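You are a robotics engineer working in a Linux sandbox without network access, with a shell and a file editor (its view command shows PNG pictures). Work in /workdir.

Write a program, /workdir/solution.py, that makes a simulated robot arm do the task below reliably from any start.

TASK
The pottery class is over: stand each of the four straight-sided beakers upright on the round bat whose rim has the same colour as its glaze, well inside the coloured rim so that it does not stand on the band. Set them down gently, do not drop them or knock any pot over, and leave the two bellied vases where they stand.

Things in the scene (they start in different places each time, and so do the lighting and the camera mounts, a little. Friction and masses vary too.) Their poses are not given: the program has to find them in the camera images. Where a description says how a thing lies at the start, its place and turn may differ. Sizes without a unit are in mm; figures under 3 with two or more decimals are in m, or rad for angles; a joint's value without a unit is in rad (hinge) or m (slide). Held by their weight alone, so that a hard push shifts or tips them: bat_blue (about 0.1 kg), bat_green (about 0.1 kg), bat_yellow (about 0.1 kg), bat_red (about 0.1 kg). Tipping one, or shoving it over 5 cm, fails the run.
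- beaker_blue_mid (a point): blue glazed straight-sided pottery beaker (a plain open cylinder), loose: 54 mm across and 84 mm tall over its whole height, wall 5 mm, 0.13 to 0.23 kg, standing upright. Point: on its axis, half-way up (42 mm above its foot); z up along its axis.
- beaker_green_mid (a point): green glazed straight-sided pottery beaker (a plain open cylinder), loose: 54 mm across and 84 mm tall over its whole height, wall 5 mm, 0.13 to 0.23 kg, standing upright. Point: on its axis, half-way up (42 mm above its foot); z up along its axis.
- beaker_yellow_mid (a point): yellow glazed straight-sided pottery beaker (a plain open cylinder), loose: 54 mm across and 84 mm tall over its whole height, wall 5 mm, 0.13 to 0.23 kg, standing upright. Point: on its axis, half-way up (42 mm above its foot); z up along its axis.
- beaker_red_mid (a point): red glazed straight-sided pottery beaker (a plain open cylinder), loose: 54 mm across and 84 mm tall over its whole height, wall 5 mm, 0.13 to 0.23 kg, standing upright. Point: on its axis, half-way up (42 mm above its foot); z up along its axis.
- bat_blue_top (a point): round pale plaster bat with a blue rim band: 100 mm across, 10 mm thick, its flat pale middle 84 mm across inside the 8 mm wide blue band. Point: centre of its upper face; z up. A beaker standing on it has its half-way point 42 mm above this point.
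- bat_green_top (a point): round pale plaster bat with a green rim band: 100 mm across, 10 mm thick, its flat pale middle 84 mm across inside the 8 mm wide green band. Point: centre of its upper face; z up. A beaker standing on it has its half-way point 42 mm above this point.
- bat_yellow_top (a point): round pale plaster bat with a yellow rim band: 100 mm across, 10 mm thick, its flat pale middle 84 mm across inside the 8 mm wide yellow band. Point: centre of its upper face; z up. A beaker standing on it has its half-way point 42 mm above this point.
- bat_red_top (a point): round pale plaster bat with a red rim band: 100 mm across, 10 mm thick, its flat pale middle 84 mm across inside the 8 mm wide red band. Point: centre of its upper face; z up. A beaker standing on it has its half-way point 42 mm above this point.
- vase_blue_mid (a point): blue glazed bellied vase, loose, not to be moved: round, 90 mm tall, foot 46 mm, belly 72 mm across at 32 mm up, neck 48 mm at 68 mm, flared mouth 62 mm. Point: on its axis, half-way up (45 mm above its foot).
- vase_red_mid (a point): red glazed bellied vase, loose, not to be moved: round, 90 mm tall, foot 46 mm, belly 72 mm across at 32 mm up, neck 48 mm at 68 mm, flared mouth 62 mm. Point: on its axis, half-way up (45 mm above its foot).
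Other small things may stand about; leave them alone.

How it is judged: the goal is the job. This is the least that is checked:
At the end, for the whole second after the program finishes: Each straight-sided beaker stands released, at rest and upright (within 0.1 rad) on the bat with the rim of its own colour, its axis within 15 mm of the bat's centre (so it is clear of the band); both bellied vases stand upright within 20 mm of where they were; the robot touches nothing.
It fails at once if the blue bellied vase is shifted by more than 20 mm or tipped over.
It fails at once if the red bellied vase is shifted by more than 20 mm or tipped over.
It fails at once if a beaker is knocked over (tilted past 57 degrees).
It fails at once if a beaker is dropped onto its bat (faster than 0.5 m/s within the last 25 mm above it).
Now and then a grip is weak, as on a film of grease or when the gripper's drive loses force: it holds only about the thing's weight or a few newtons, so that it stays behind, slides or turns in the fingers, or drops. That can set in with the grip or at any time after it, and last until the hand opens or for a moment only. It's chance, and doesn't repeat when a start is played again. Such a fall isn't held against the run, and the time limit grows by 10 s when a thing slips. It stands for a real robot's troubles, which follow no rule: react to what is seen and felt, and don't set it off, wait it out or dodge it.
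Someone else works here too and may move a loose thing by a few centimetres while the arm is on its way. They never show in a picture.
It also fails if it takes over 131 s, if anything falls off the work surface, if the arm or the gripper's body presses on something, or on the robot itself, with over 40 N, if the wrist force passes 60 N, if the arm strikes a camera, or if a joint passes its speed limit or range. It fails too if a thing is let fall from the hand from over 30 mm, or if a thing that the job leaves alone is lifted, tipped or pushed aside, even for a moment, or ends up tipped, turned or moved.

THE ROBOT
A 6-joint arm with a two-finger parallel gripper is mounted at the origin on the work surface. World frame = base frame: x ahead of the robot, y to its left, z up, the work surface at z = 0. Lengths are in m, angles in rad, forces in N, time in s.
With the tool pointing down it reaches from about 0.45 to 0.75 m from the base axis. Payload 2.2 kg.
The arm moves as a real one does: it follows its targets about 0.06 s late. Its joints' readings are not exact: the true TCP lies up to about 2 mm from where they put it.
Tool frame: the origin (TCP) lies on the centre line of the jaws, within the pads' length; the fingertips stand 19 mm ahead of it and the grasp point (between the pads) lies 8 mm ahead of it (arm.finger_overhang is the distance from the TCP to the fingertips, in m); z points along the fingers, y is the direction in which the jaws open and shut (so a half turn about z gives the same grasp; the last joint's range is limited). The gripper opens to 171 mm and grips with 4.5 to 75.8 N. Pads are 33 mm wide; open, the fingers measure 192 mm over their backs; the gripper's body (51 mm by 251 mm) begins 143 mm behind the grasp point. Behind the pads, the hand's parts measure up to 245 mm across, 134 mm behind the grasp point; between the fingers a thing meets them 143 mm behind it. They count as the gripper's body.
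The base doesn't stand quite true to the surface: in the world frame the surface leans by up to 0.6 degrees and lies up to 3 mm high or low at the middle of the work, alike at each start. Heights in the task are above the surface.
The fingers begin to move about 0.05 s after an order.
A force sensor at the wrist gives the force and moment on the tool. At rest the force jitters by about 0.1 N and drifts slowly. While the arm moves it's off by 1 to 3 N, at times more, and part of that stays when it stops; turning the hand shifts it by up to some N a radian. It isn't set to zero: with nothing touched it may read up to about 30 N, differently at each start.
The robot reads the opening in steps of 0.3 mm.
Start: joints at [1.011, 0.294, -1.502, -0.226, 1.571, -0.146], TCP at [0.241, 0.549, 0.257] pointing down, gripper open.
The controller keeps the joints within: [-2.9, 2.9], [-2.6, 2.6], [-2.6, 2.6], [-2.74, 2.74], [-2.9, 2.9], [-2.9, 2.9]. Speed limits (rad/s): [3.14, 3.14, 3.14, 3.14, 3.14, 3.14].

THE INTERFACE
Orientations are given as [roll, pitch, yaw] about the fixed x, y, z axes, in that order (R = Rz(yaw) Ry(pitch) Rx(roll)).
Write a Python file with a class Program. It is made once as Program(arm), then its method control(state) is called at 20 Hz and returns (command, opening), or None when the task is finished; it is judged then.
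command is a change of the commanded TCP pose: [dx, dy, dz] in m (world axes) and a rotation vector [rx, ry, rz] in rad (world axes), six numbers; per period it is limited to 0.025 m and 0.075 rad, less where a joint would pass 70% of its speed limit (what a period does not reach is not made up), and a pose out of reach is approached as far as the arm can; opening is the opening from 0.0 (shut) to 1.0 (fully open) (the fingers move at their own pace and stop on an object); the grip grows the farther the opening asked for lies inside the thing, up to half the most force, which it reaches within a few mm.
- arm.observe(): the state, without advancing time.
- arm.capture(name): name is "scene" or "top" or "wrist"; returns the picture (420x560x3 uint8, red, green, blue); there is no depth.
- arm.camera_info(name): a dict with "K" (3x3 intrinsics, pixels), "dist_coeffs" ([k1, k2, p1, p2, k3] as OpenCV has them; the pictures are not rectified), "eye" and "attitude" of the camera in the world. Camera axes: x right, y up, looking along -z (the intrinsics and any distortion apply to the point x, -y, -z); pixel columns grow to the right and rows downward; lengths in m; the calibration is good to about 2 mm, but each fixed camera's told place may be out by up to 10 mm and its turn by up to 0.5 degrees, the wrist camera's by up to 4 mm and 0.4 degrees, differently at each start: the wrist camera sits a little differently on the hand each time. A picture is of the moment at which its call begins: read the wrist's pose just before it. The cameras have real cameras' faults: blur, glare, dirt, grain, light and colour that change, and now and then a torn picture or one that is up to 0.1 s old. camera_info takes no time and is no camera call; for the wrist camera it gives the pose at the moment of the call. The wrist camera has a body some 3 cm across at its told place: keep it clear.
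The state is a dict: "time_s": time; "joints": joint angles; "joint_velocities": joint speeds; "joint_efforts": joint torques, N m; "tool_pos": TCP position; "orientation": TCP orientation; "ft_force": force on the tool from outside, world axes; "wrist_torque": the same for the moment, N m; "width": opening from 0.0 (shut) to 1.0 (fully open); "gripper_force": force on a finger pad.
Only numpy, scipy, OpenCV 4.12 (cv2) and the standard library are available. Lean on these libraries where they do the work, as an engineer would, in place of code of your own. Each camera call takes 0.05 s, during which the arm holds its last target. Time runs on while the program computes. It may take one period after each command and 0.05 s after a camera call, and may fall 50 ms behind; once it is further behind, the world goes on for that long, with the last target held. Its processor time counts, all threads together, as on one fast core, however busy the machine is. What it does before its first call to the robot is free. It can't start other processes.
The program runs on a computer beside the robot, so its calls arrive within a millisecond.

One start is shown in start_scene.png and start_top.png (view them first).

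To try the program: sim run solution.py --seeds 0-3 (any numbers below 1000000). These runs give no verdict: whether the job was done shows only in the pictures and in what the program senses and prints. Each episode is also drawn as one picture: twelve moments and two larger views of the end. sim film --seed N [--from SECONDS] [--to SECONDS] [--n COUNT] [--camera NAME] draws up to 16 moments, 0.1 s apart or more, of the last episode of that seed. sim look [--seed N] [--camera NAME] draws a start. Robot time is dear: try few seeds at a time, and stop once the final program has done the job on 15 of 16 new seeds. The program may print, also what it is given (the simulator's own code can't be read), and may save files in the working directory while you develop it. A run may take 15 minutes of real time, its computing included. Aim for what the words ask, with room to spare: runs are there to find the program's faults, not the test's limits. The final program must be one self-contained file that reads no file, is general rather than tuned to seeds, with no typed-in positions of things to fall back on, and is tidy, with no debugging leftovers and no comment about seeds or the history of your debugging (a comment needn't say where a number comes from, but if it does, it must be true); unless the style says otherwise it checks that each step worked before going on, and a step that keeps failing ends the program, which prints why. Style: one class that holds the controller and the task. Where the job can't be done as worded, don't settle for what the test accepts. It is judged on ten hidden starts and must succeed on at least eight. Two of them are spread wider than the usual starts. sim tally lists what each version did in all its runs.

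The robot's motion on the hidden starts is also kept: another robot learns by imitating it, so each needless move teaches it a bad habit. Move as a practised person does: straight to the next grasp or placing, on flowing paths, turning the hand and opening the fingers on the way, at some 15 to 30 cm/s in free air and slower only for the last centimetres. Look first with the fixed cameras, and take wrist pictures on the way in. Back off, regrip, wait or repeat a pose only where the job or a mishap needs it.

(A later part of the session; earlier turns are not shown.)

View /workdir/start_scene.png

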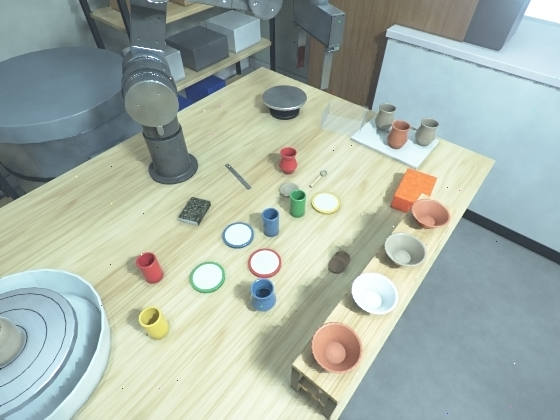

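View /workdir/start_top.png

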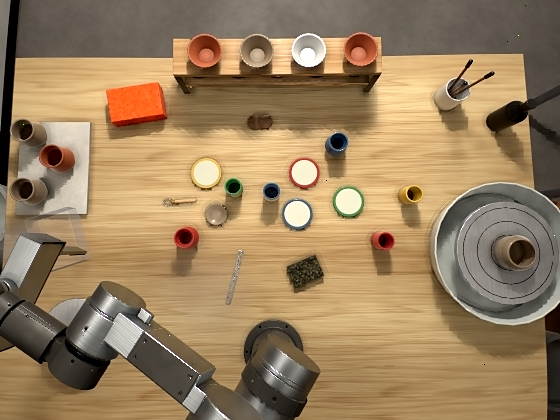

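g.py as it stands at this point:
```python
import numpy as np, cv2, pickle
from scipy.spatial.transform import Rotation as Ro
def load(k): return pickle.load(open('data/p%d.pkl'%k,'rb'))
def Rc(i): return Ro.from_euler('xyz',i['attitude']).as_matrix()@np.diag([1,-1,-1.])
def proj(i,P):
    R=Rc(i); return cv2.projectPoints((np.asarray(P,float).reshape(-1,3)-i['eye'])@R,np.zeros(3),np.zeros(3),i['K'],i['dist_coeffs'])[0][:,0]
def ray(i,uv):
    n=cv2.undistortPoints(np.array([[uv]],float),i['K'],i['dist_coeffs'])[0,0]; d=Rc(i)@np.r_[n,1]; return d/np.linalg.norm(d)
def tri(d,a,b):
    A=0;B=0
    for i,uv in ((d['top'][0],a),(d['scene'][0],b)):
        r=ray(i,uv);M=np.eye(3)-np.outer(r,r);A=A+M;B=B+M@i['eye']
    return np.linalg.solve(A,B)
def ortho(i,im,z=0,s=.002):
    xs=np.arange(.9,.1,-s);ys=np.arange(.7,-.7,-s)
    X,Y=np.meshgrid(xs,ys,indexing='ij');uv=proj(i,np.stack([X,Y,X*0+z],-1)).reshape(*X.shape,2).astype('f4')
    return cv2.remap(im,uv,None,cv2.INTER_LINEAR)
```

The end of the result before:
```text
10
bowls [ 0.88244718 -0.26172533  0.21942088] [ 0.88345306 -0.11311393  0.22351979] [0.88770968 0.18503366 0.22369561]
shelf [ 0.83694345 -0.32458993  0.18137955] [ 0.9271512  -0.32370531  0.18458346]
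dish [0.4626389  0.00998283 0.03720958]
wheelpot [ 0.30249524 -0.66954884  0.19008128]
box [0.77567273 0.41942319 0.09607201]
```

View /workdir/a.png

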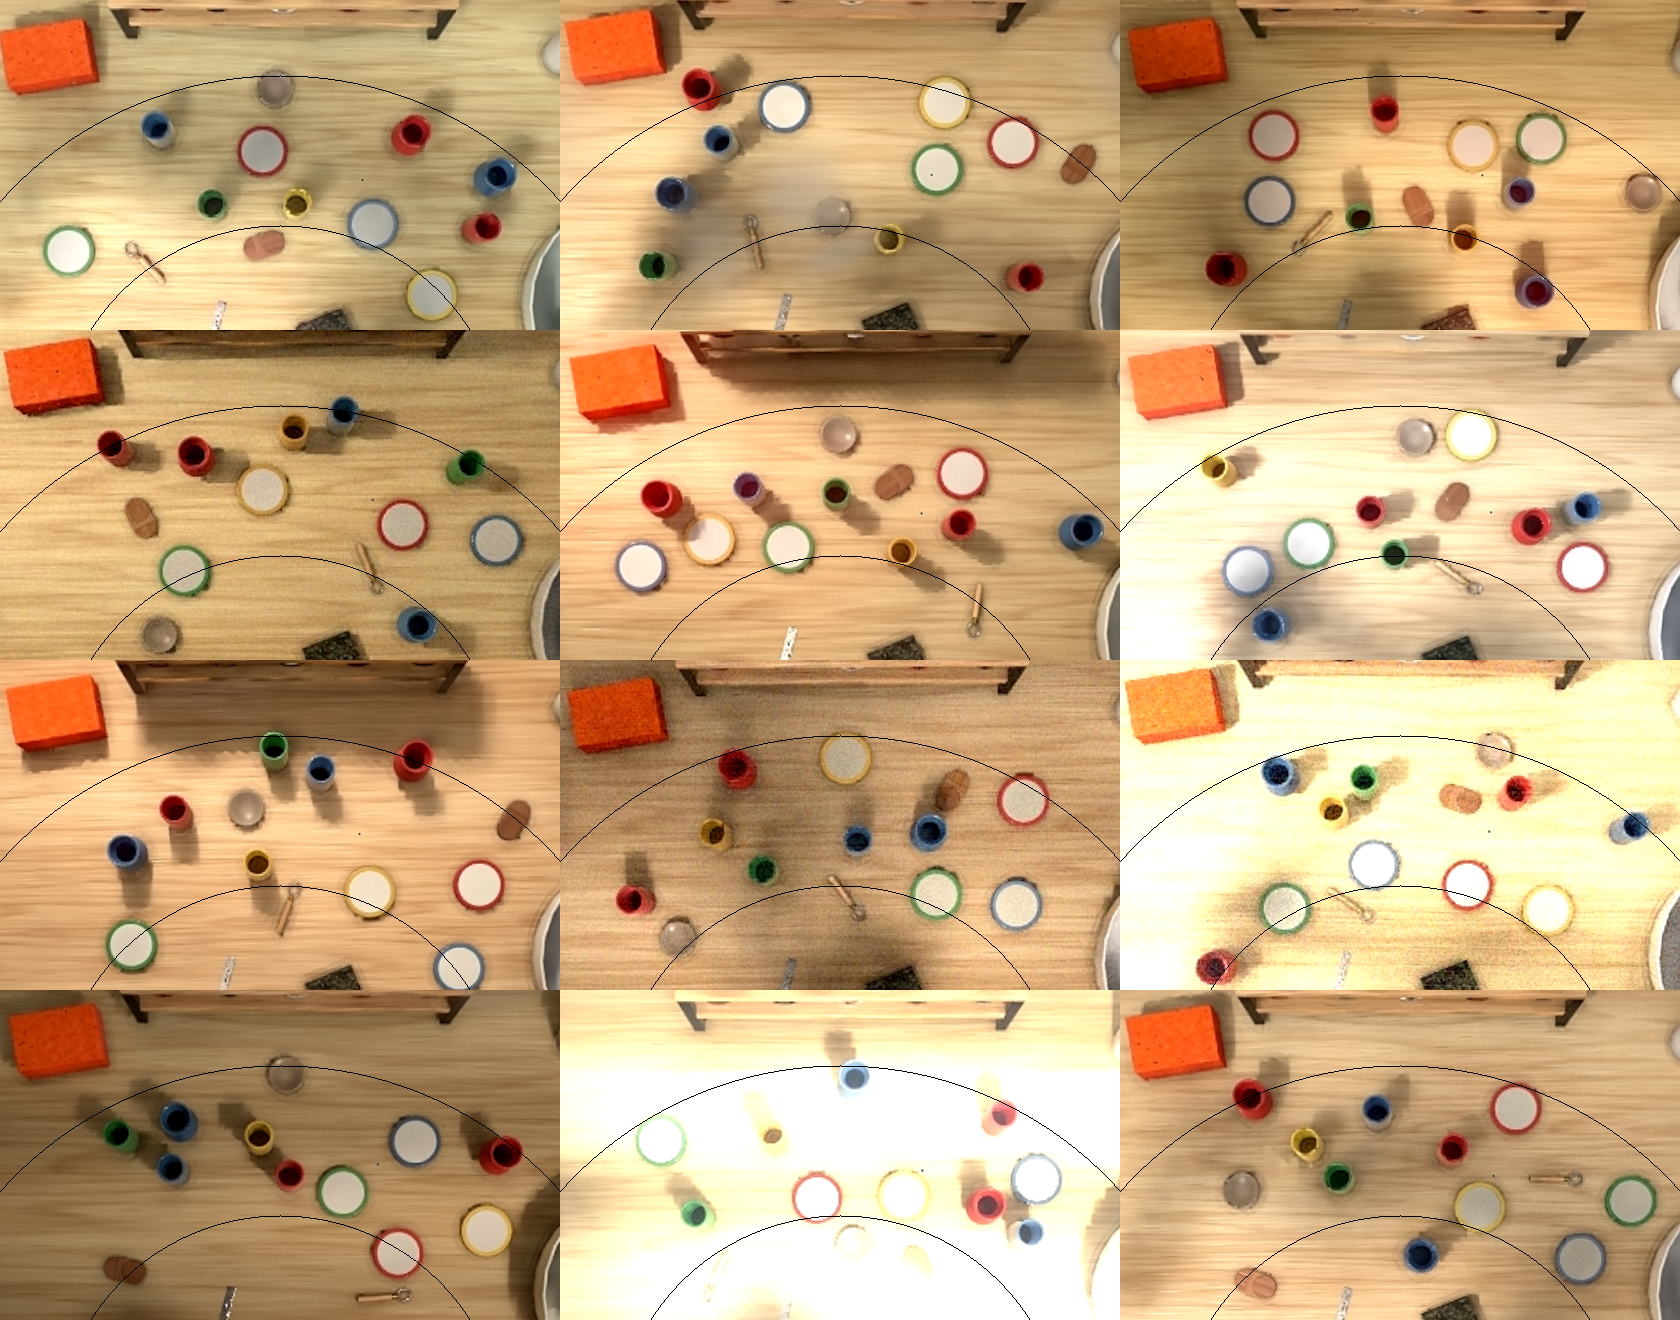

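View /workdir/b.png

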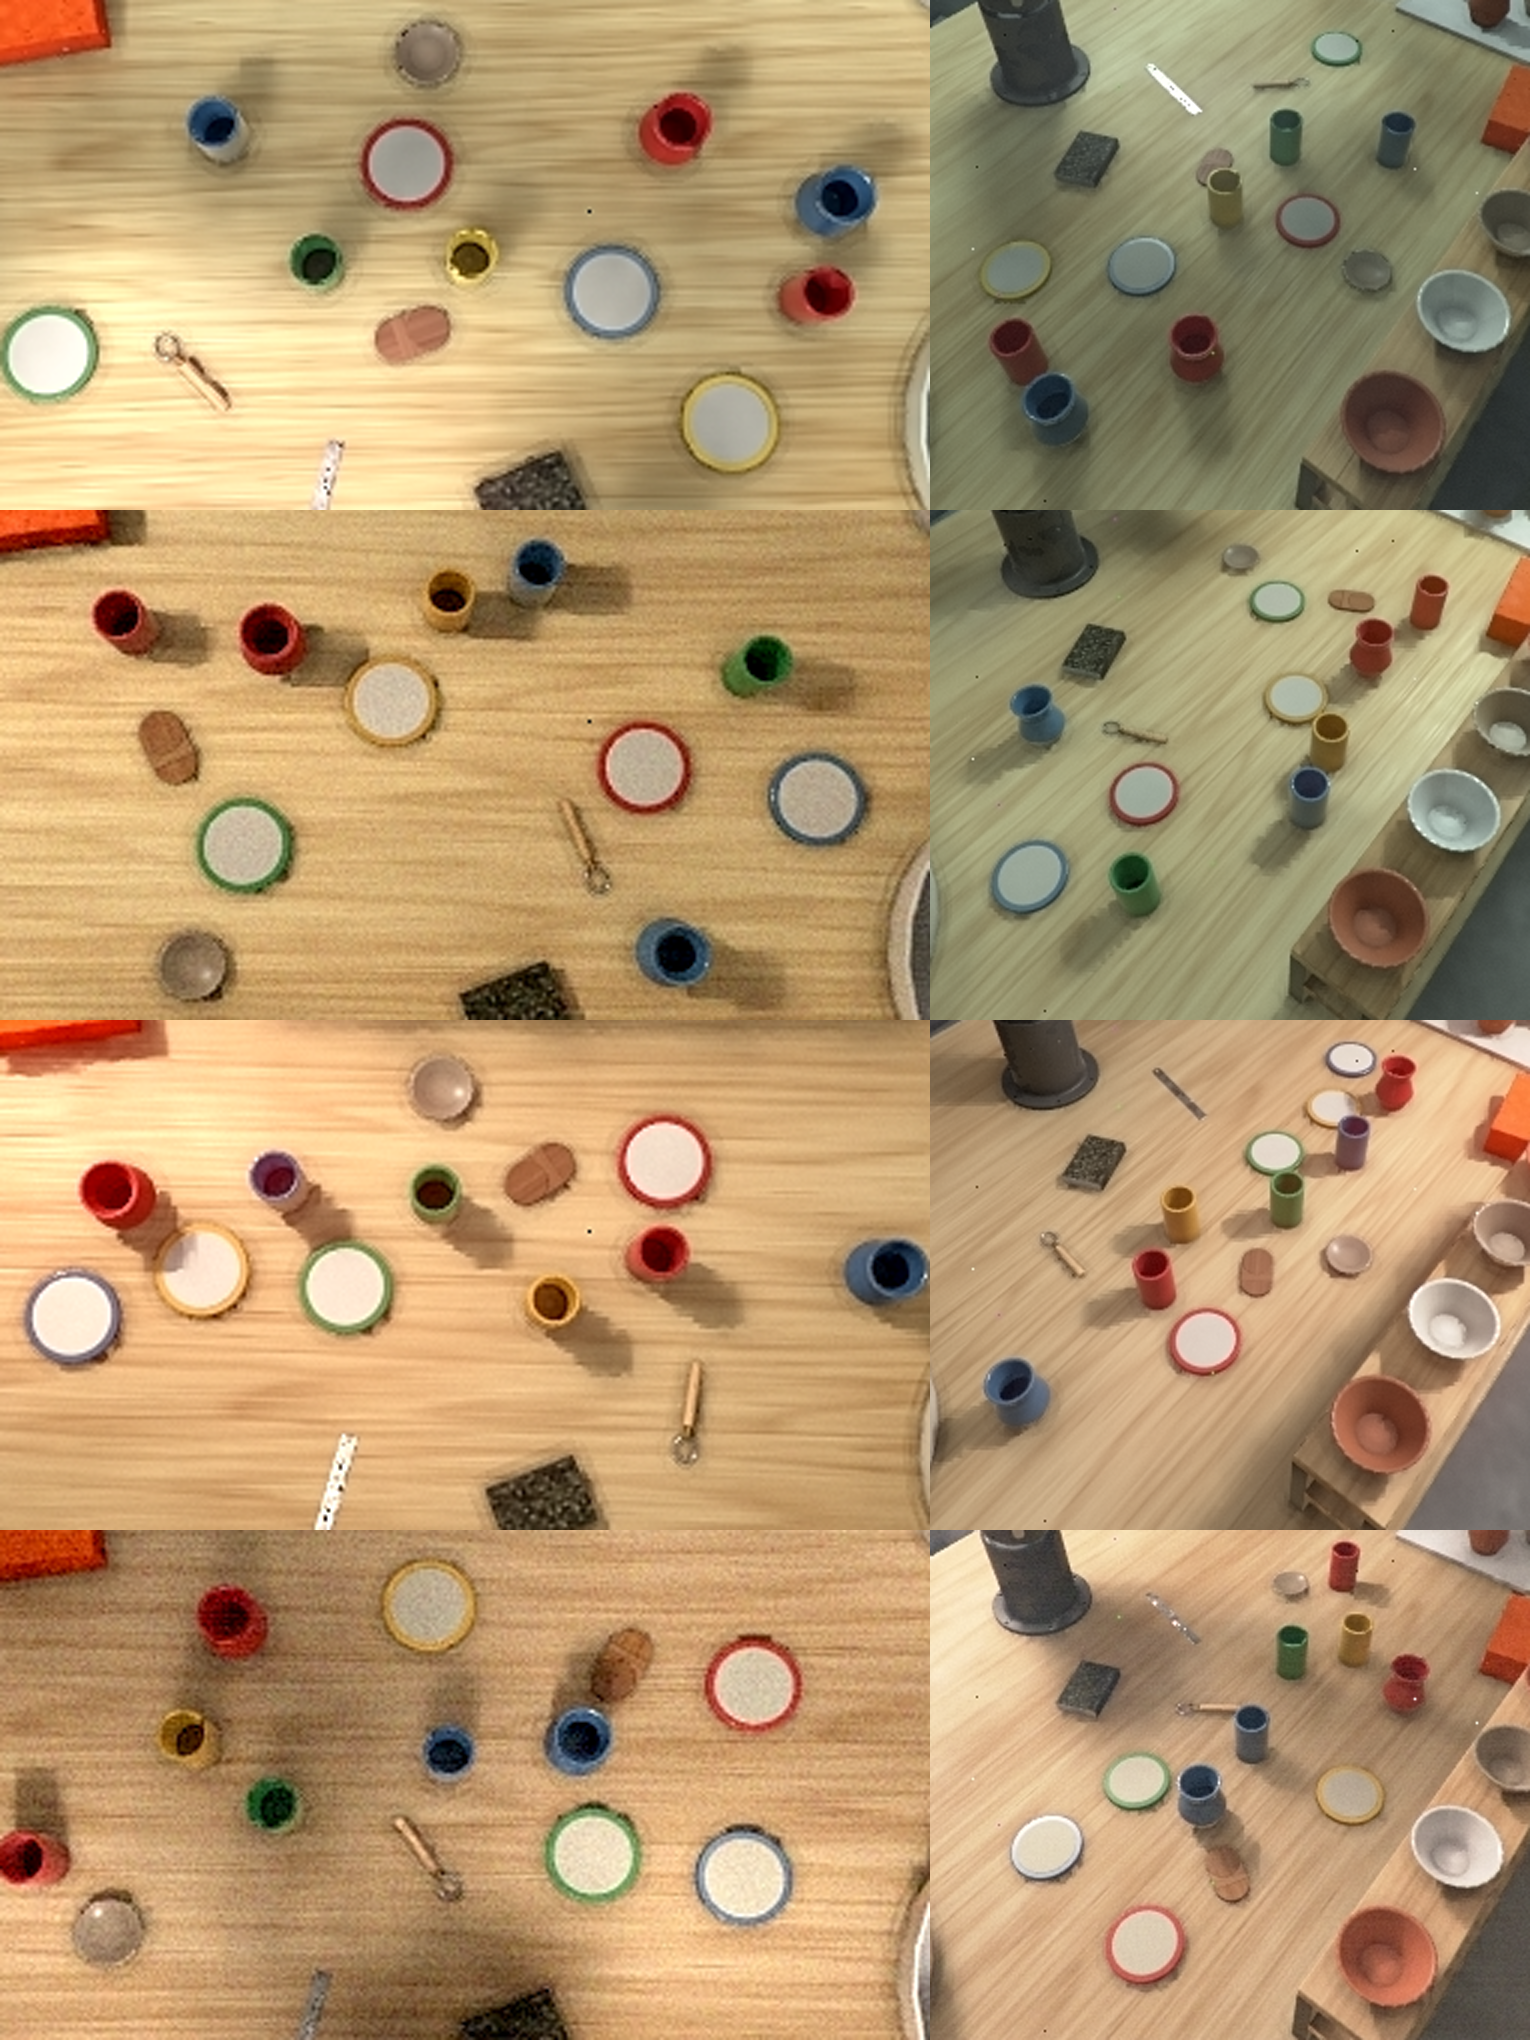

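```bash
cd /workdir; python3 -c "
from g import *
o=[]
for k in range(12):
    d=load(k);im=ortho(*d['scene'])[...,::-1].copy()
    o.append(im[:330,70:630])
cv2.imwrite('a.png',np.vstack([np.hstack(o[i:i+3]) for i in range(0,12,3)]))
o=[load(k)['wrist'][1][...,::-1] for k in range(12)]
cv2.imwrite('b.png',np.vstack([np.hstack(o[i:i+3]) for i in range(0,12,3)]))
for k in range(12):
    d=load(k);print([np.round(np.r_[d[n][0]['eye'],d[n][0]['attitude']],3) for n in ('wrist',)])
"
```

View /workdir/a.png

View /workdir/b.png

```text
[array([ 0.248,  0.62 ,  0.475, -0.202,  0.001, -0.414])]
[array([ 0.248,  0.62 ,  0.475, -0.202,  0.001, -0.414])]
[array([ 0.248,  0.62 ,  0.475, -0.202,  0.001, -0.414])]
[array([ 0.248,  0.62 ,  0.475, -0.202,  0.001, -0.414])]
[array([ 0.248,  0.62 ,  0.475, -0.202,  0.001, -0.414])]
[array([ 0.248,  0.62 ,  0.475, -0.202,  0.001, -0.414])]
[array([ 0.248,  0.62 ,  0.475, -0.202,  0.001, -0.414])]
[array([ 0.248,  0.62 ,  0.475, -0.202,  0.001, -0.414])]
[array([ 0.248,  0.62 ,  0.475, -0.202,  0.001, -0.414])]
[array([ 0.248,  0.62 ,  0.475, -0.202,  0.001, -0.414])]
[array([ 0.248,  0.62 ,  0.475, -0.202,  0.001, -0.414])]
[array([ 0.248,  0.62 ,  0.475, -0.202,  0.001, -0.414])]
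```

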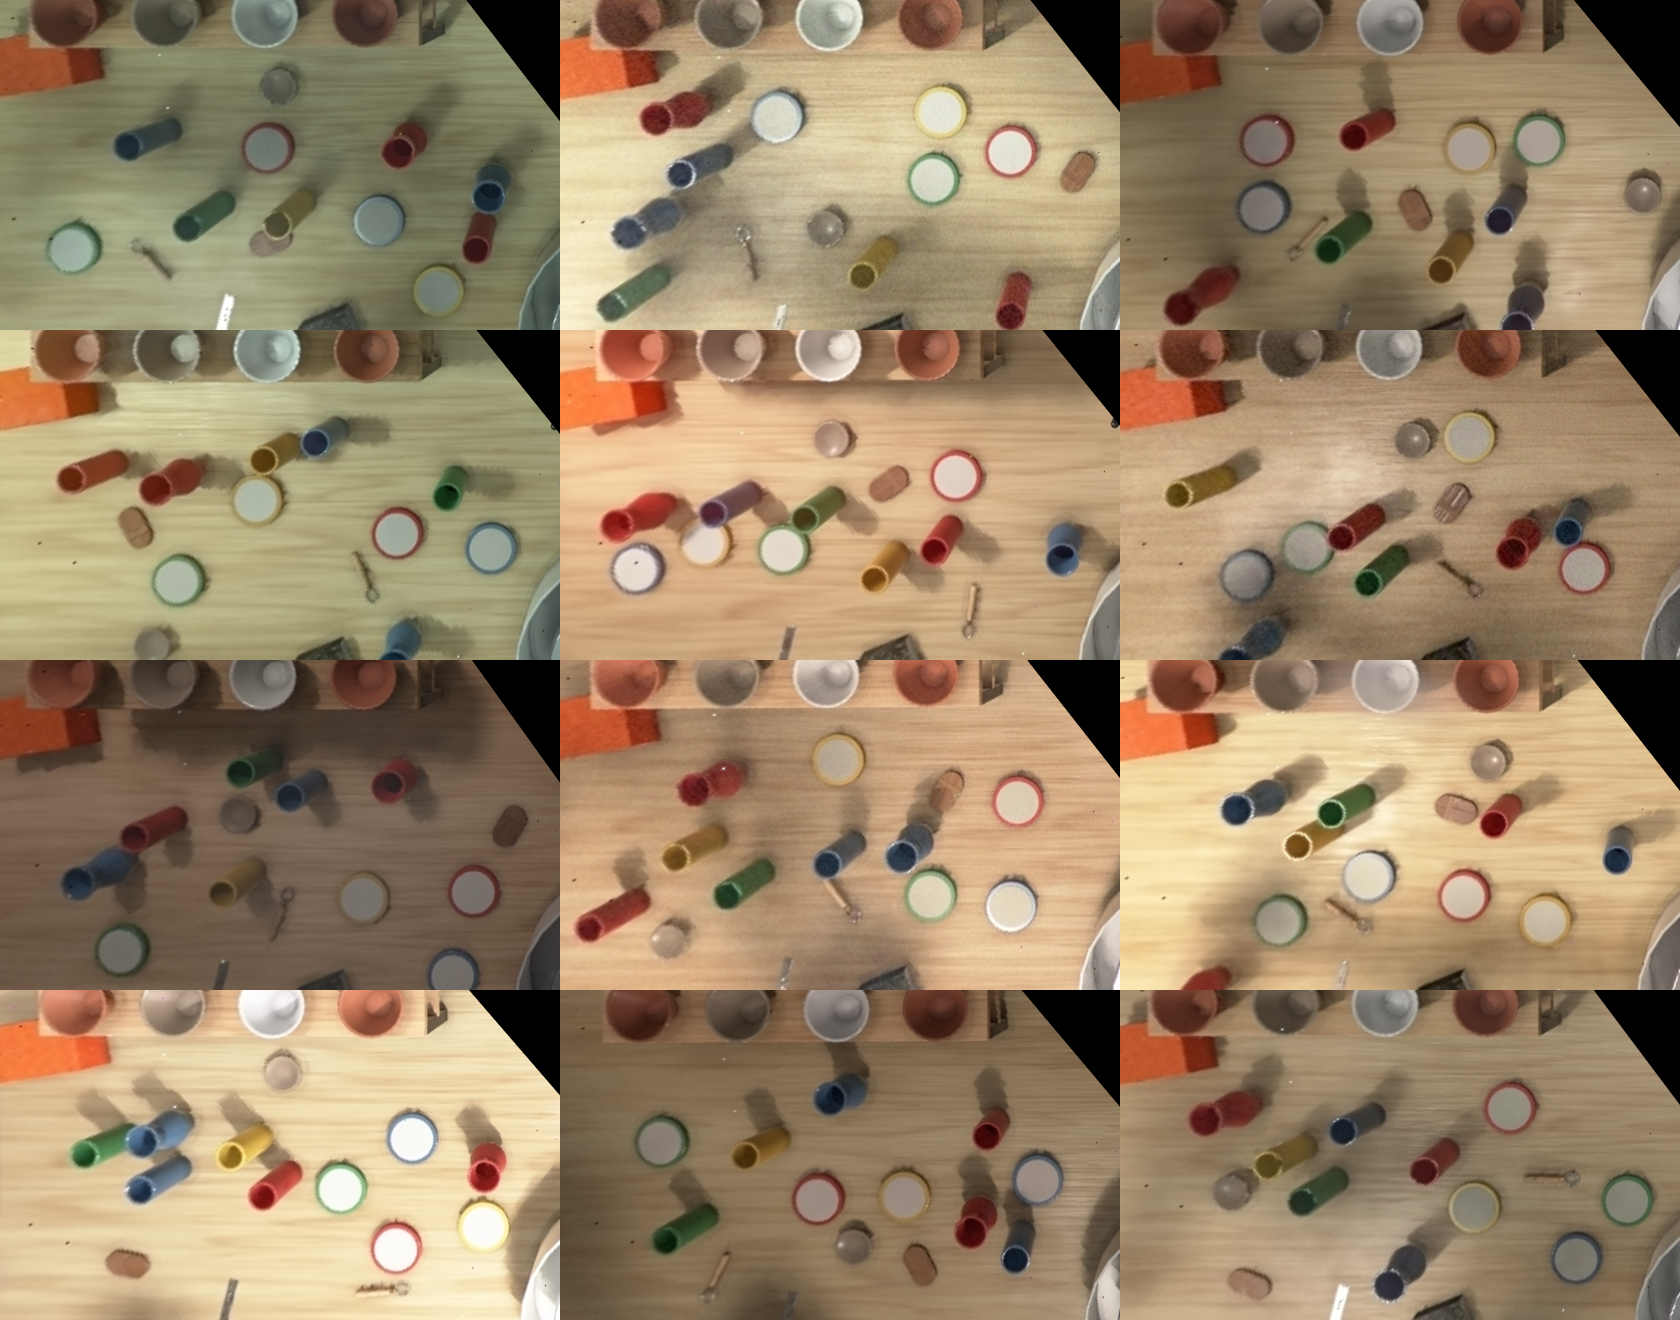

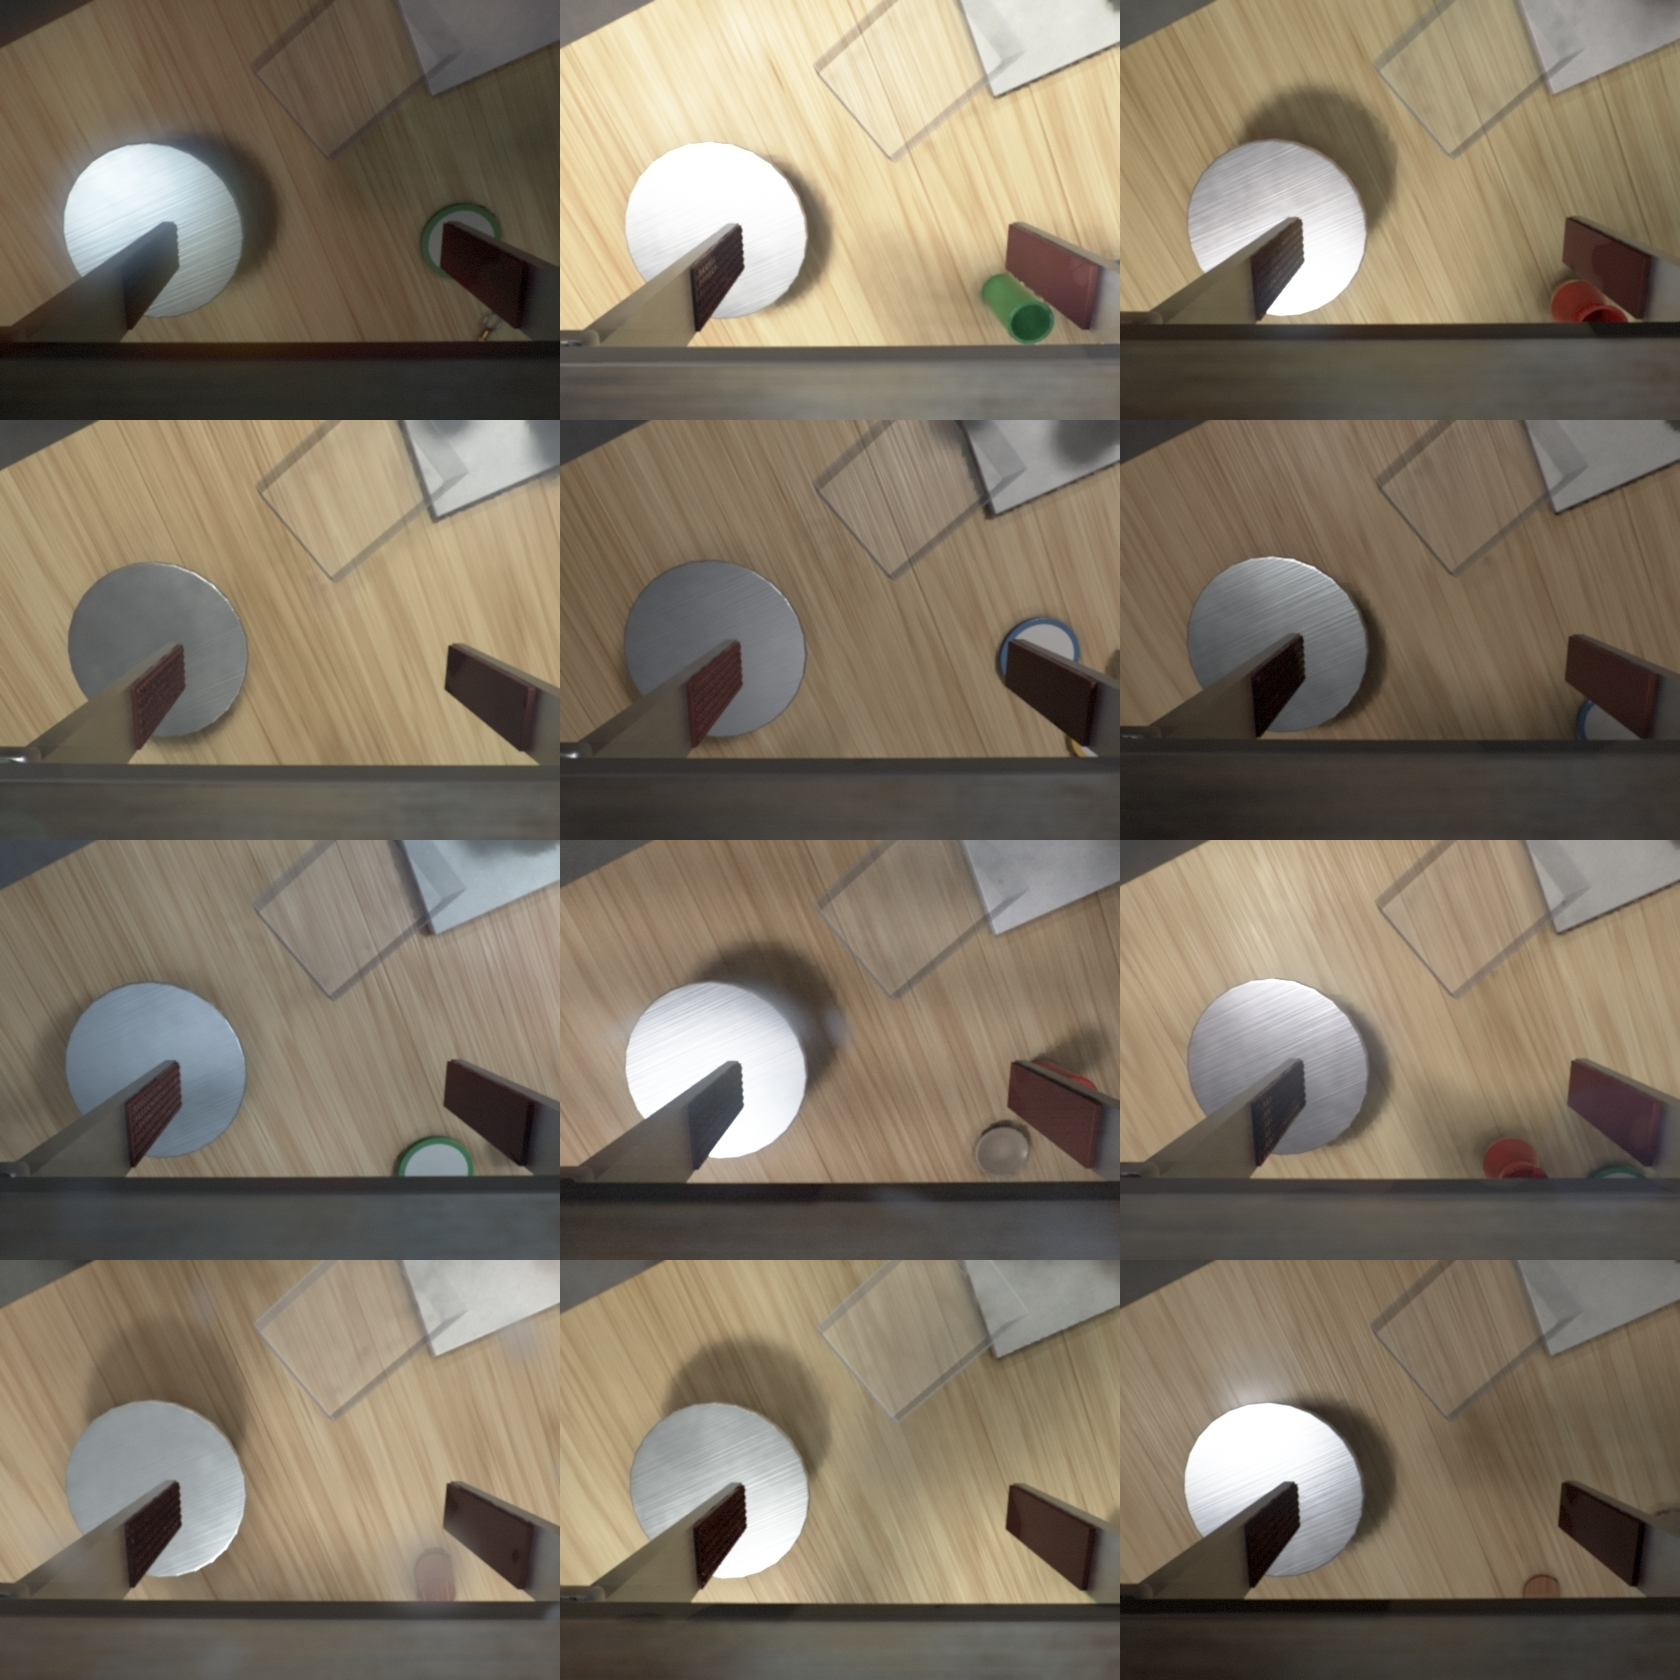

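```bash
cd /workdir; cat > vis.py <<'E'
import numpy as np, cv2, time
from types import SimpleNamespace as NS
from scipy.spatial.transform import Rotation
from scipy.optimize import linear_sum_assignment
cv2.setNumThreads(1)
PROFILE={'beaker':np.array([[.027,0],[.027,.084]]),
 'vase':np.array([[.023,0],[.032,.014],[.036,.032],[.032,.050],[.024,.068],[.031,.090]]),
 'bat':np.array([[.05,0],[.05,.010]])}
INNER={'beaker':.022,'vase':.026,'bat':.042}
LOG=np.log(np.arange(256)+12.).astype('f4')
MIX=np.array([[.15,.15,.15],[1,-1,0],[-.4,-.4,.8]],'f4')
def make_view(info,im,blur=.7):
    v=NS(K=info['K'],k=info['dist_coeffs'],eye=np.array(info['eye']),R=Rotation.from_euler('xyz',info['attitude']).as_matrix()*[1,-1,-1],im=im)
    f=cv2.GaussianBlur(cv2.transform(cv2.LUT(im,LOG),MIX),(0,0),blur)
    v.f=f
    gx=cv2.Sobel(f,-1,1,0,scale=1/8);gy=cv2.Sobel(f,-1,0,1,scale=1/8)
    one=np.ones((1,3),'f4')
    xx,yy,xy=(cv2.transform(a*b,one) for a,b in ((gx,gx),(gy,gy),(gx,gy)))
    tr=xx+yy
    fl=6*np.median(tr[100:320:4,100:460:4])+2e-4
    w=1/(tr+fl)
    v.edge=cv2.merge([(xx-yy)*w,2*xy*w]);v.fl=fl
    return v
def project(v,P):
    c=((P-v.eye)@v.R).astype('f4')
    x=c[...,0]/c[...,2];y=c[...,1]/c[...,2]
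    r=np.minimum(x*x+y*y,1.);s=1+r*(float(v.k[0])+r*float(v.k[1]))
    return np.stack([x*s*float(v.K[0,0])+float(v.K[0,2]),y*s*float(v.K[1,1])+float(v.K[1,2])],-1)
def outline(kind,eye,n=28):
    """eye relative to foot"""
    pr=PROFILE[kind];h=pr[-1,1]
    z=np.linspace(0,h,9 if kind!='bat' else 2);r=np.interp(z,pr[:,1],pr[:,0])
    a=np.arange(n)*2*np.pi/n
    c=(r+np.gradient(r,z)*(eye[2]-z))/max(np.hypot(*eye[:2]),1e-6)
    ok=np.abs(c)<1;d=np.arccos(c[ok]);a0=np.arctan2(eye[1],eye[0])
    rings=[0]+([3] if kind=='vase' else [])
    A=np.r_[a0+d,a0-d,np.tile(a,len(rings))];Z=np.r_[z[ok],z[ok],np.repeat(z[rings],n)];Rr=np.r_[r[ok],r[ok],np.repeat(r[rings],n)]
    P=np.c_[Rr*np.cos(A),Rr*np.sin(A),Z]
    t=(z[None]-Z[:,None])/(eye[2]-Z[:,None])
    q=P[:,None,:2]+t[...,None]*(eye[:2]-P[:,None,:2])
    keep=(np.linalg.norm(q,axis=2)>r-2e-4).all(1)
    A=np.r_[A[keep],a,a];ring=np.c_[np.cos(a),np.sin(a),0*a]
    P=np.r_[P[keep],ring*r[-1]+[0,0,h],ring*INNER[kind]+[0,0,h]]
    return P,np.c_[-np.sin(A),np.cos(A),0*A]
def score(v,kind,foot,off):
    P,T=outline(kind,v.eye-foot);P=P+foot
    uv=project(v,P);t=project(v,P+1e-3*T)-uv
    a=2*np.arctan2(t[:,1],t[:,0]);w=-np.c_[np.cos(a),np.sin(a)].astype('f4')
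    e=cv2.remap(v.edge,project(v,P[None]+off[:,None]),None,cv2.INTER_LINEAR)
    return e.reshape(len(off),-1)@w.ravel()/len(P)
def grid(half,step):
    g=np.arange(-round(half/step),round(half/step)+1)*step
    return np.stack(np.meshgrid(g,g,[0.],indexing='ij'),-1).reshape(-1,3)
def smap(v,kind):
    g=grid(.048,.004);M=np.zeros((7*25,12*25),'f4')
    for i in range(7):
        for j in range(12):
            c=np.array([.15+.1*i+.048,-.6+.1*j+.048,0])
            if .33<np.hypot(*c[:2])<.85: M[i*25:i*25+25,j*25:j*25+25]=score(v,kind,c,g).reshape(25,25)
    return M
E
python3 -c "
from g import *
from vis import *
o=[]
for k in (0,7,8,10):
  d=load(k)
  for n in ('top','scene'):
    t=time.time();v=make_view(*d[n]);t1=time.time()
    Ms=[smap(v,kind)[::-1,::-1] for kind in ('bat','beaker','vase')];print(t1-t,time.time()-t1,v.fl,[m.max() for m in Ms])
    o.append(np.hstack(Ms))
cv2.imwrite('a.png',cv2.resize(np.clip(np.vstack(o)*350,0,255).astype('u1'),None,fx=1.4,fy=1.4))
"
```

View /workdir/a.png

```text
0.04453778266906738 0.5845456123352051 0.0015474533 [np.float32(0.9312679), np.float32(0.88976365), np.float32(0.8784392)]
0.014666557312011719 0.5687210559844971 0.00072717806 [np.float32(0.8613973), np.float32(0.8357943), np.float32(0.87255645)]
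0.007839202880859375 0.5225460529327393 0.0025984084 [np.float32(0.83896226), np.float32(0.8409941), np.float32(0.8572441)]
0.007457733154296875 0.5406222343444824 0.0009757646 [np.float32(0.87779665), np.float32(0.83806425), np.float32(0.80571026)]
0.020121097564697266 0.5582342147827148 0.0021410899 [np.float32(0.8951416), np.float32(0.84278005), np.float32(0.75374615)]
0.006417512893676758 0.6156415939331055 0.00095533766 [np.float32(0.8829668), np.float32(0.8879539), np.float32(0.89228547)]
0.0062563419342041016 0.5050761699676514 0.0004134833 [np.float32(0.9447941), np.float32(0.85729945), np.float32(0.86422634)]
0.006958723068237305 0.5094084739685059 0.0008408766 [np.float32(0.91482055), np.float32(0.8920228), np.float32(0.8309089)]
```

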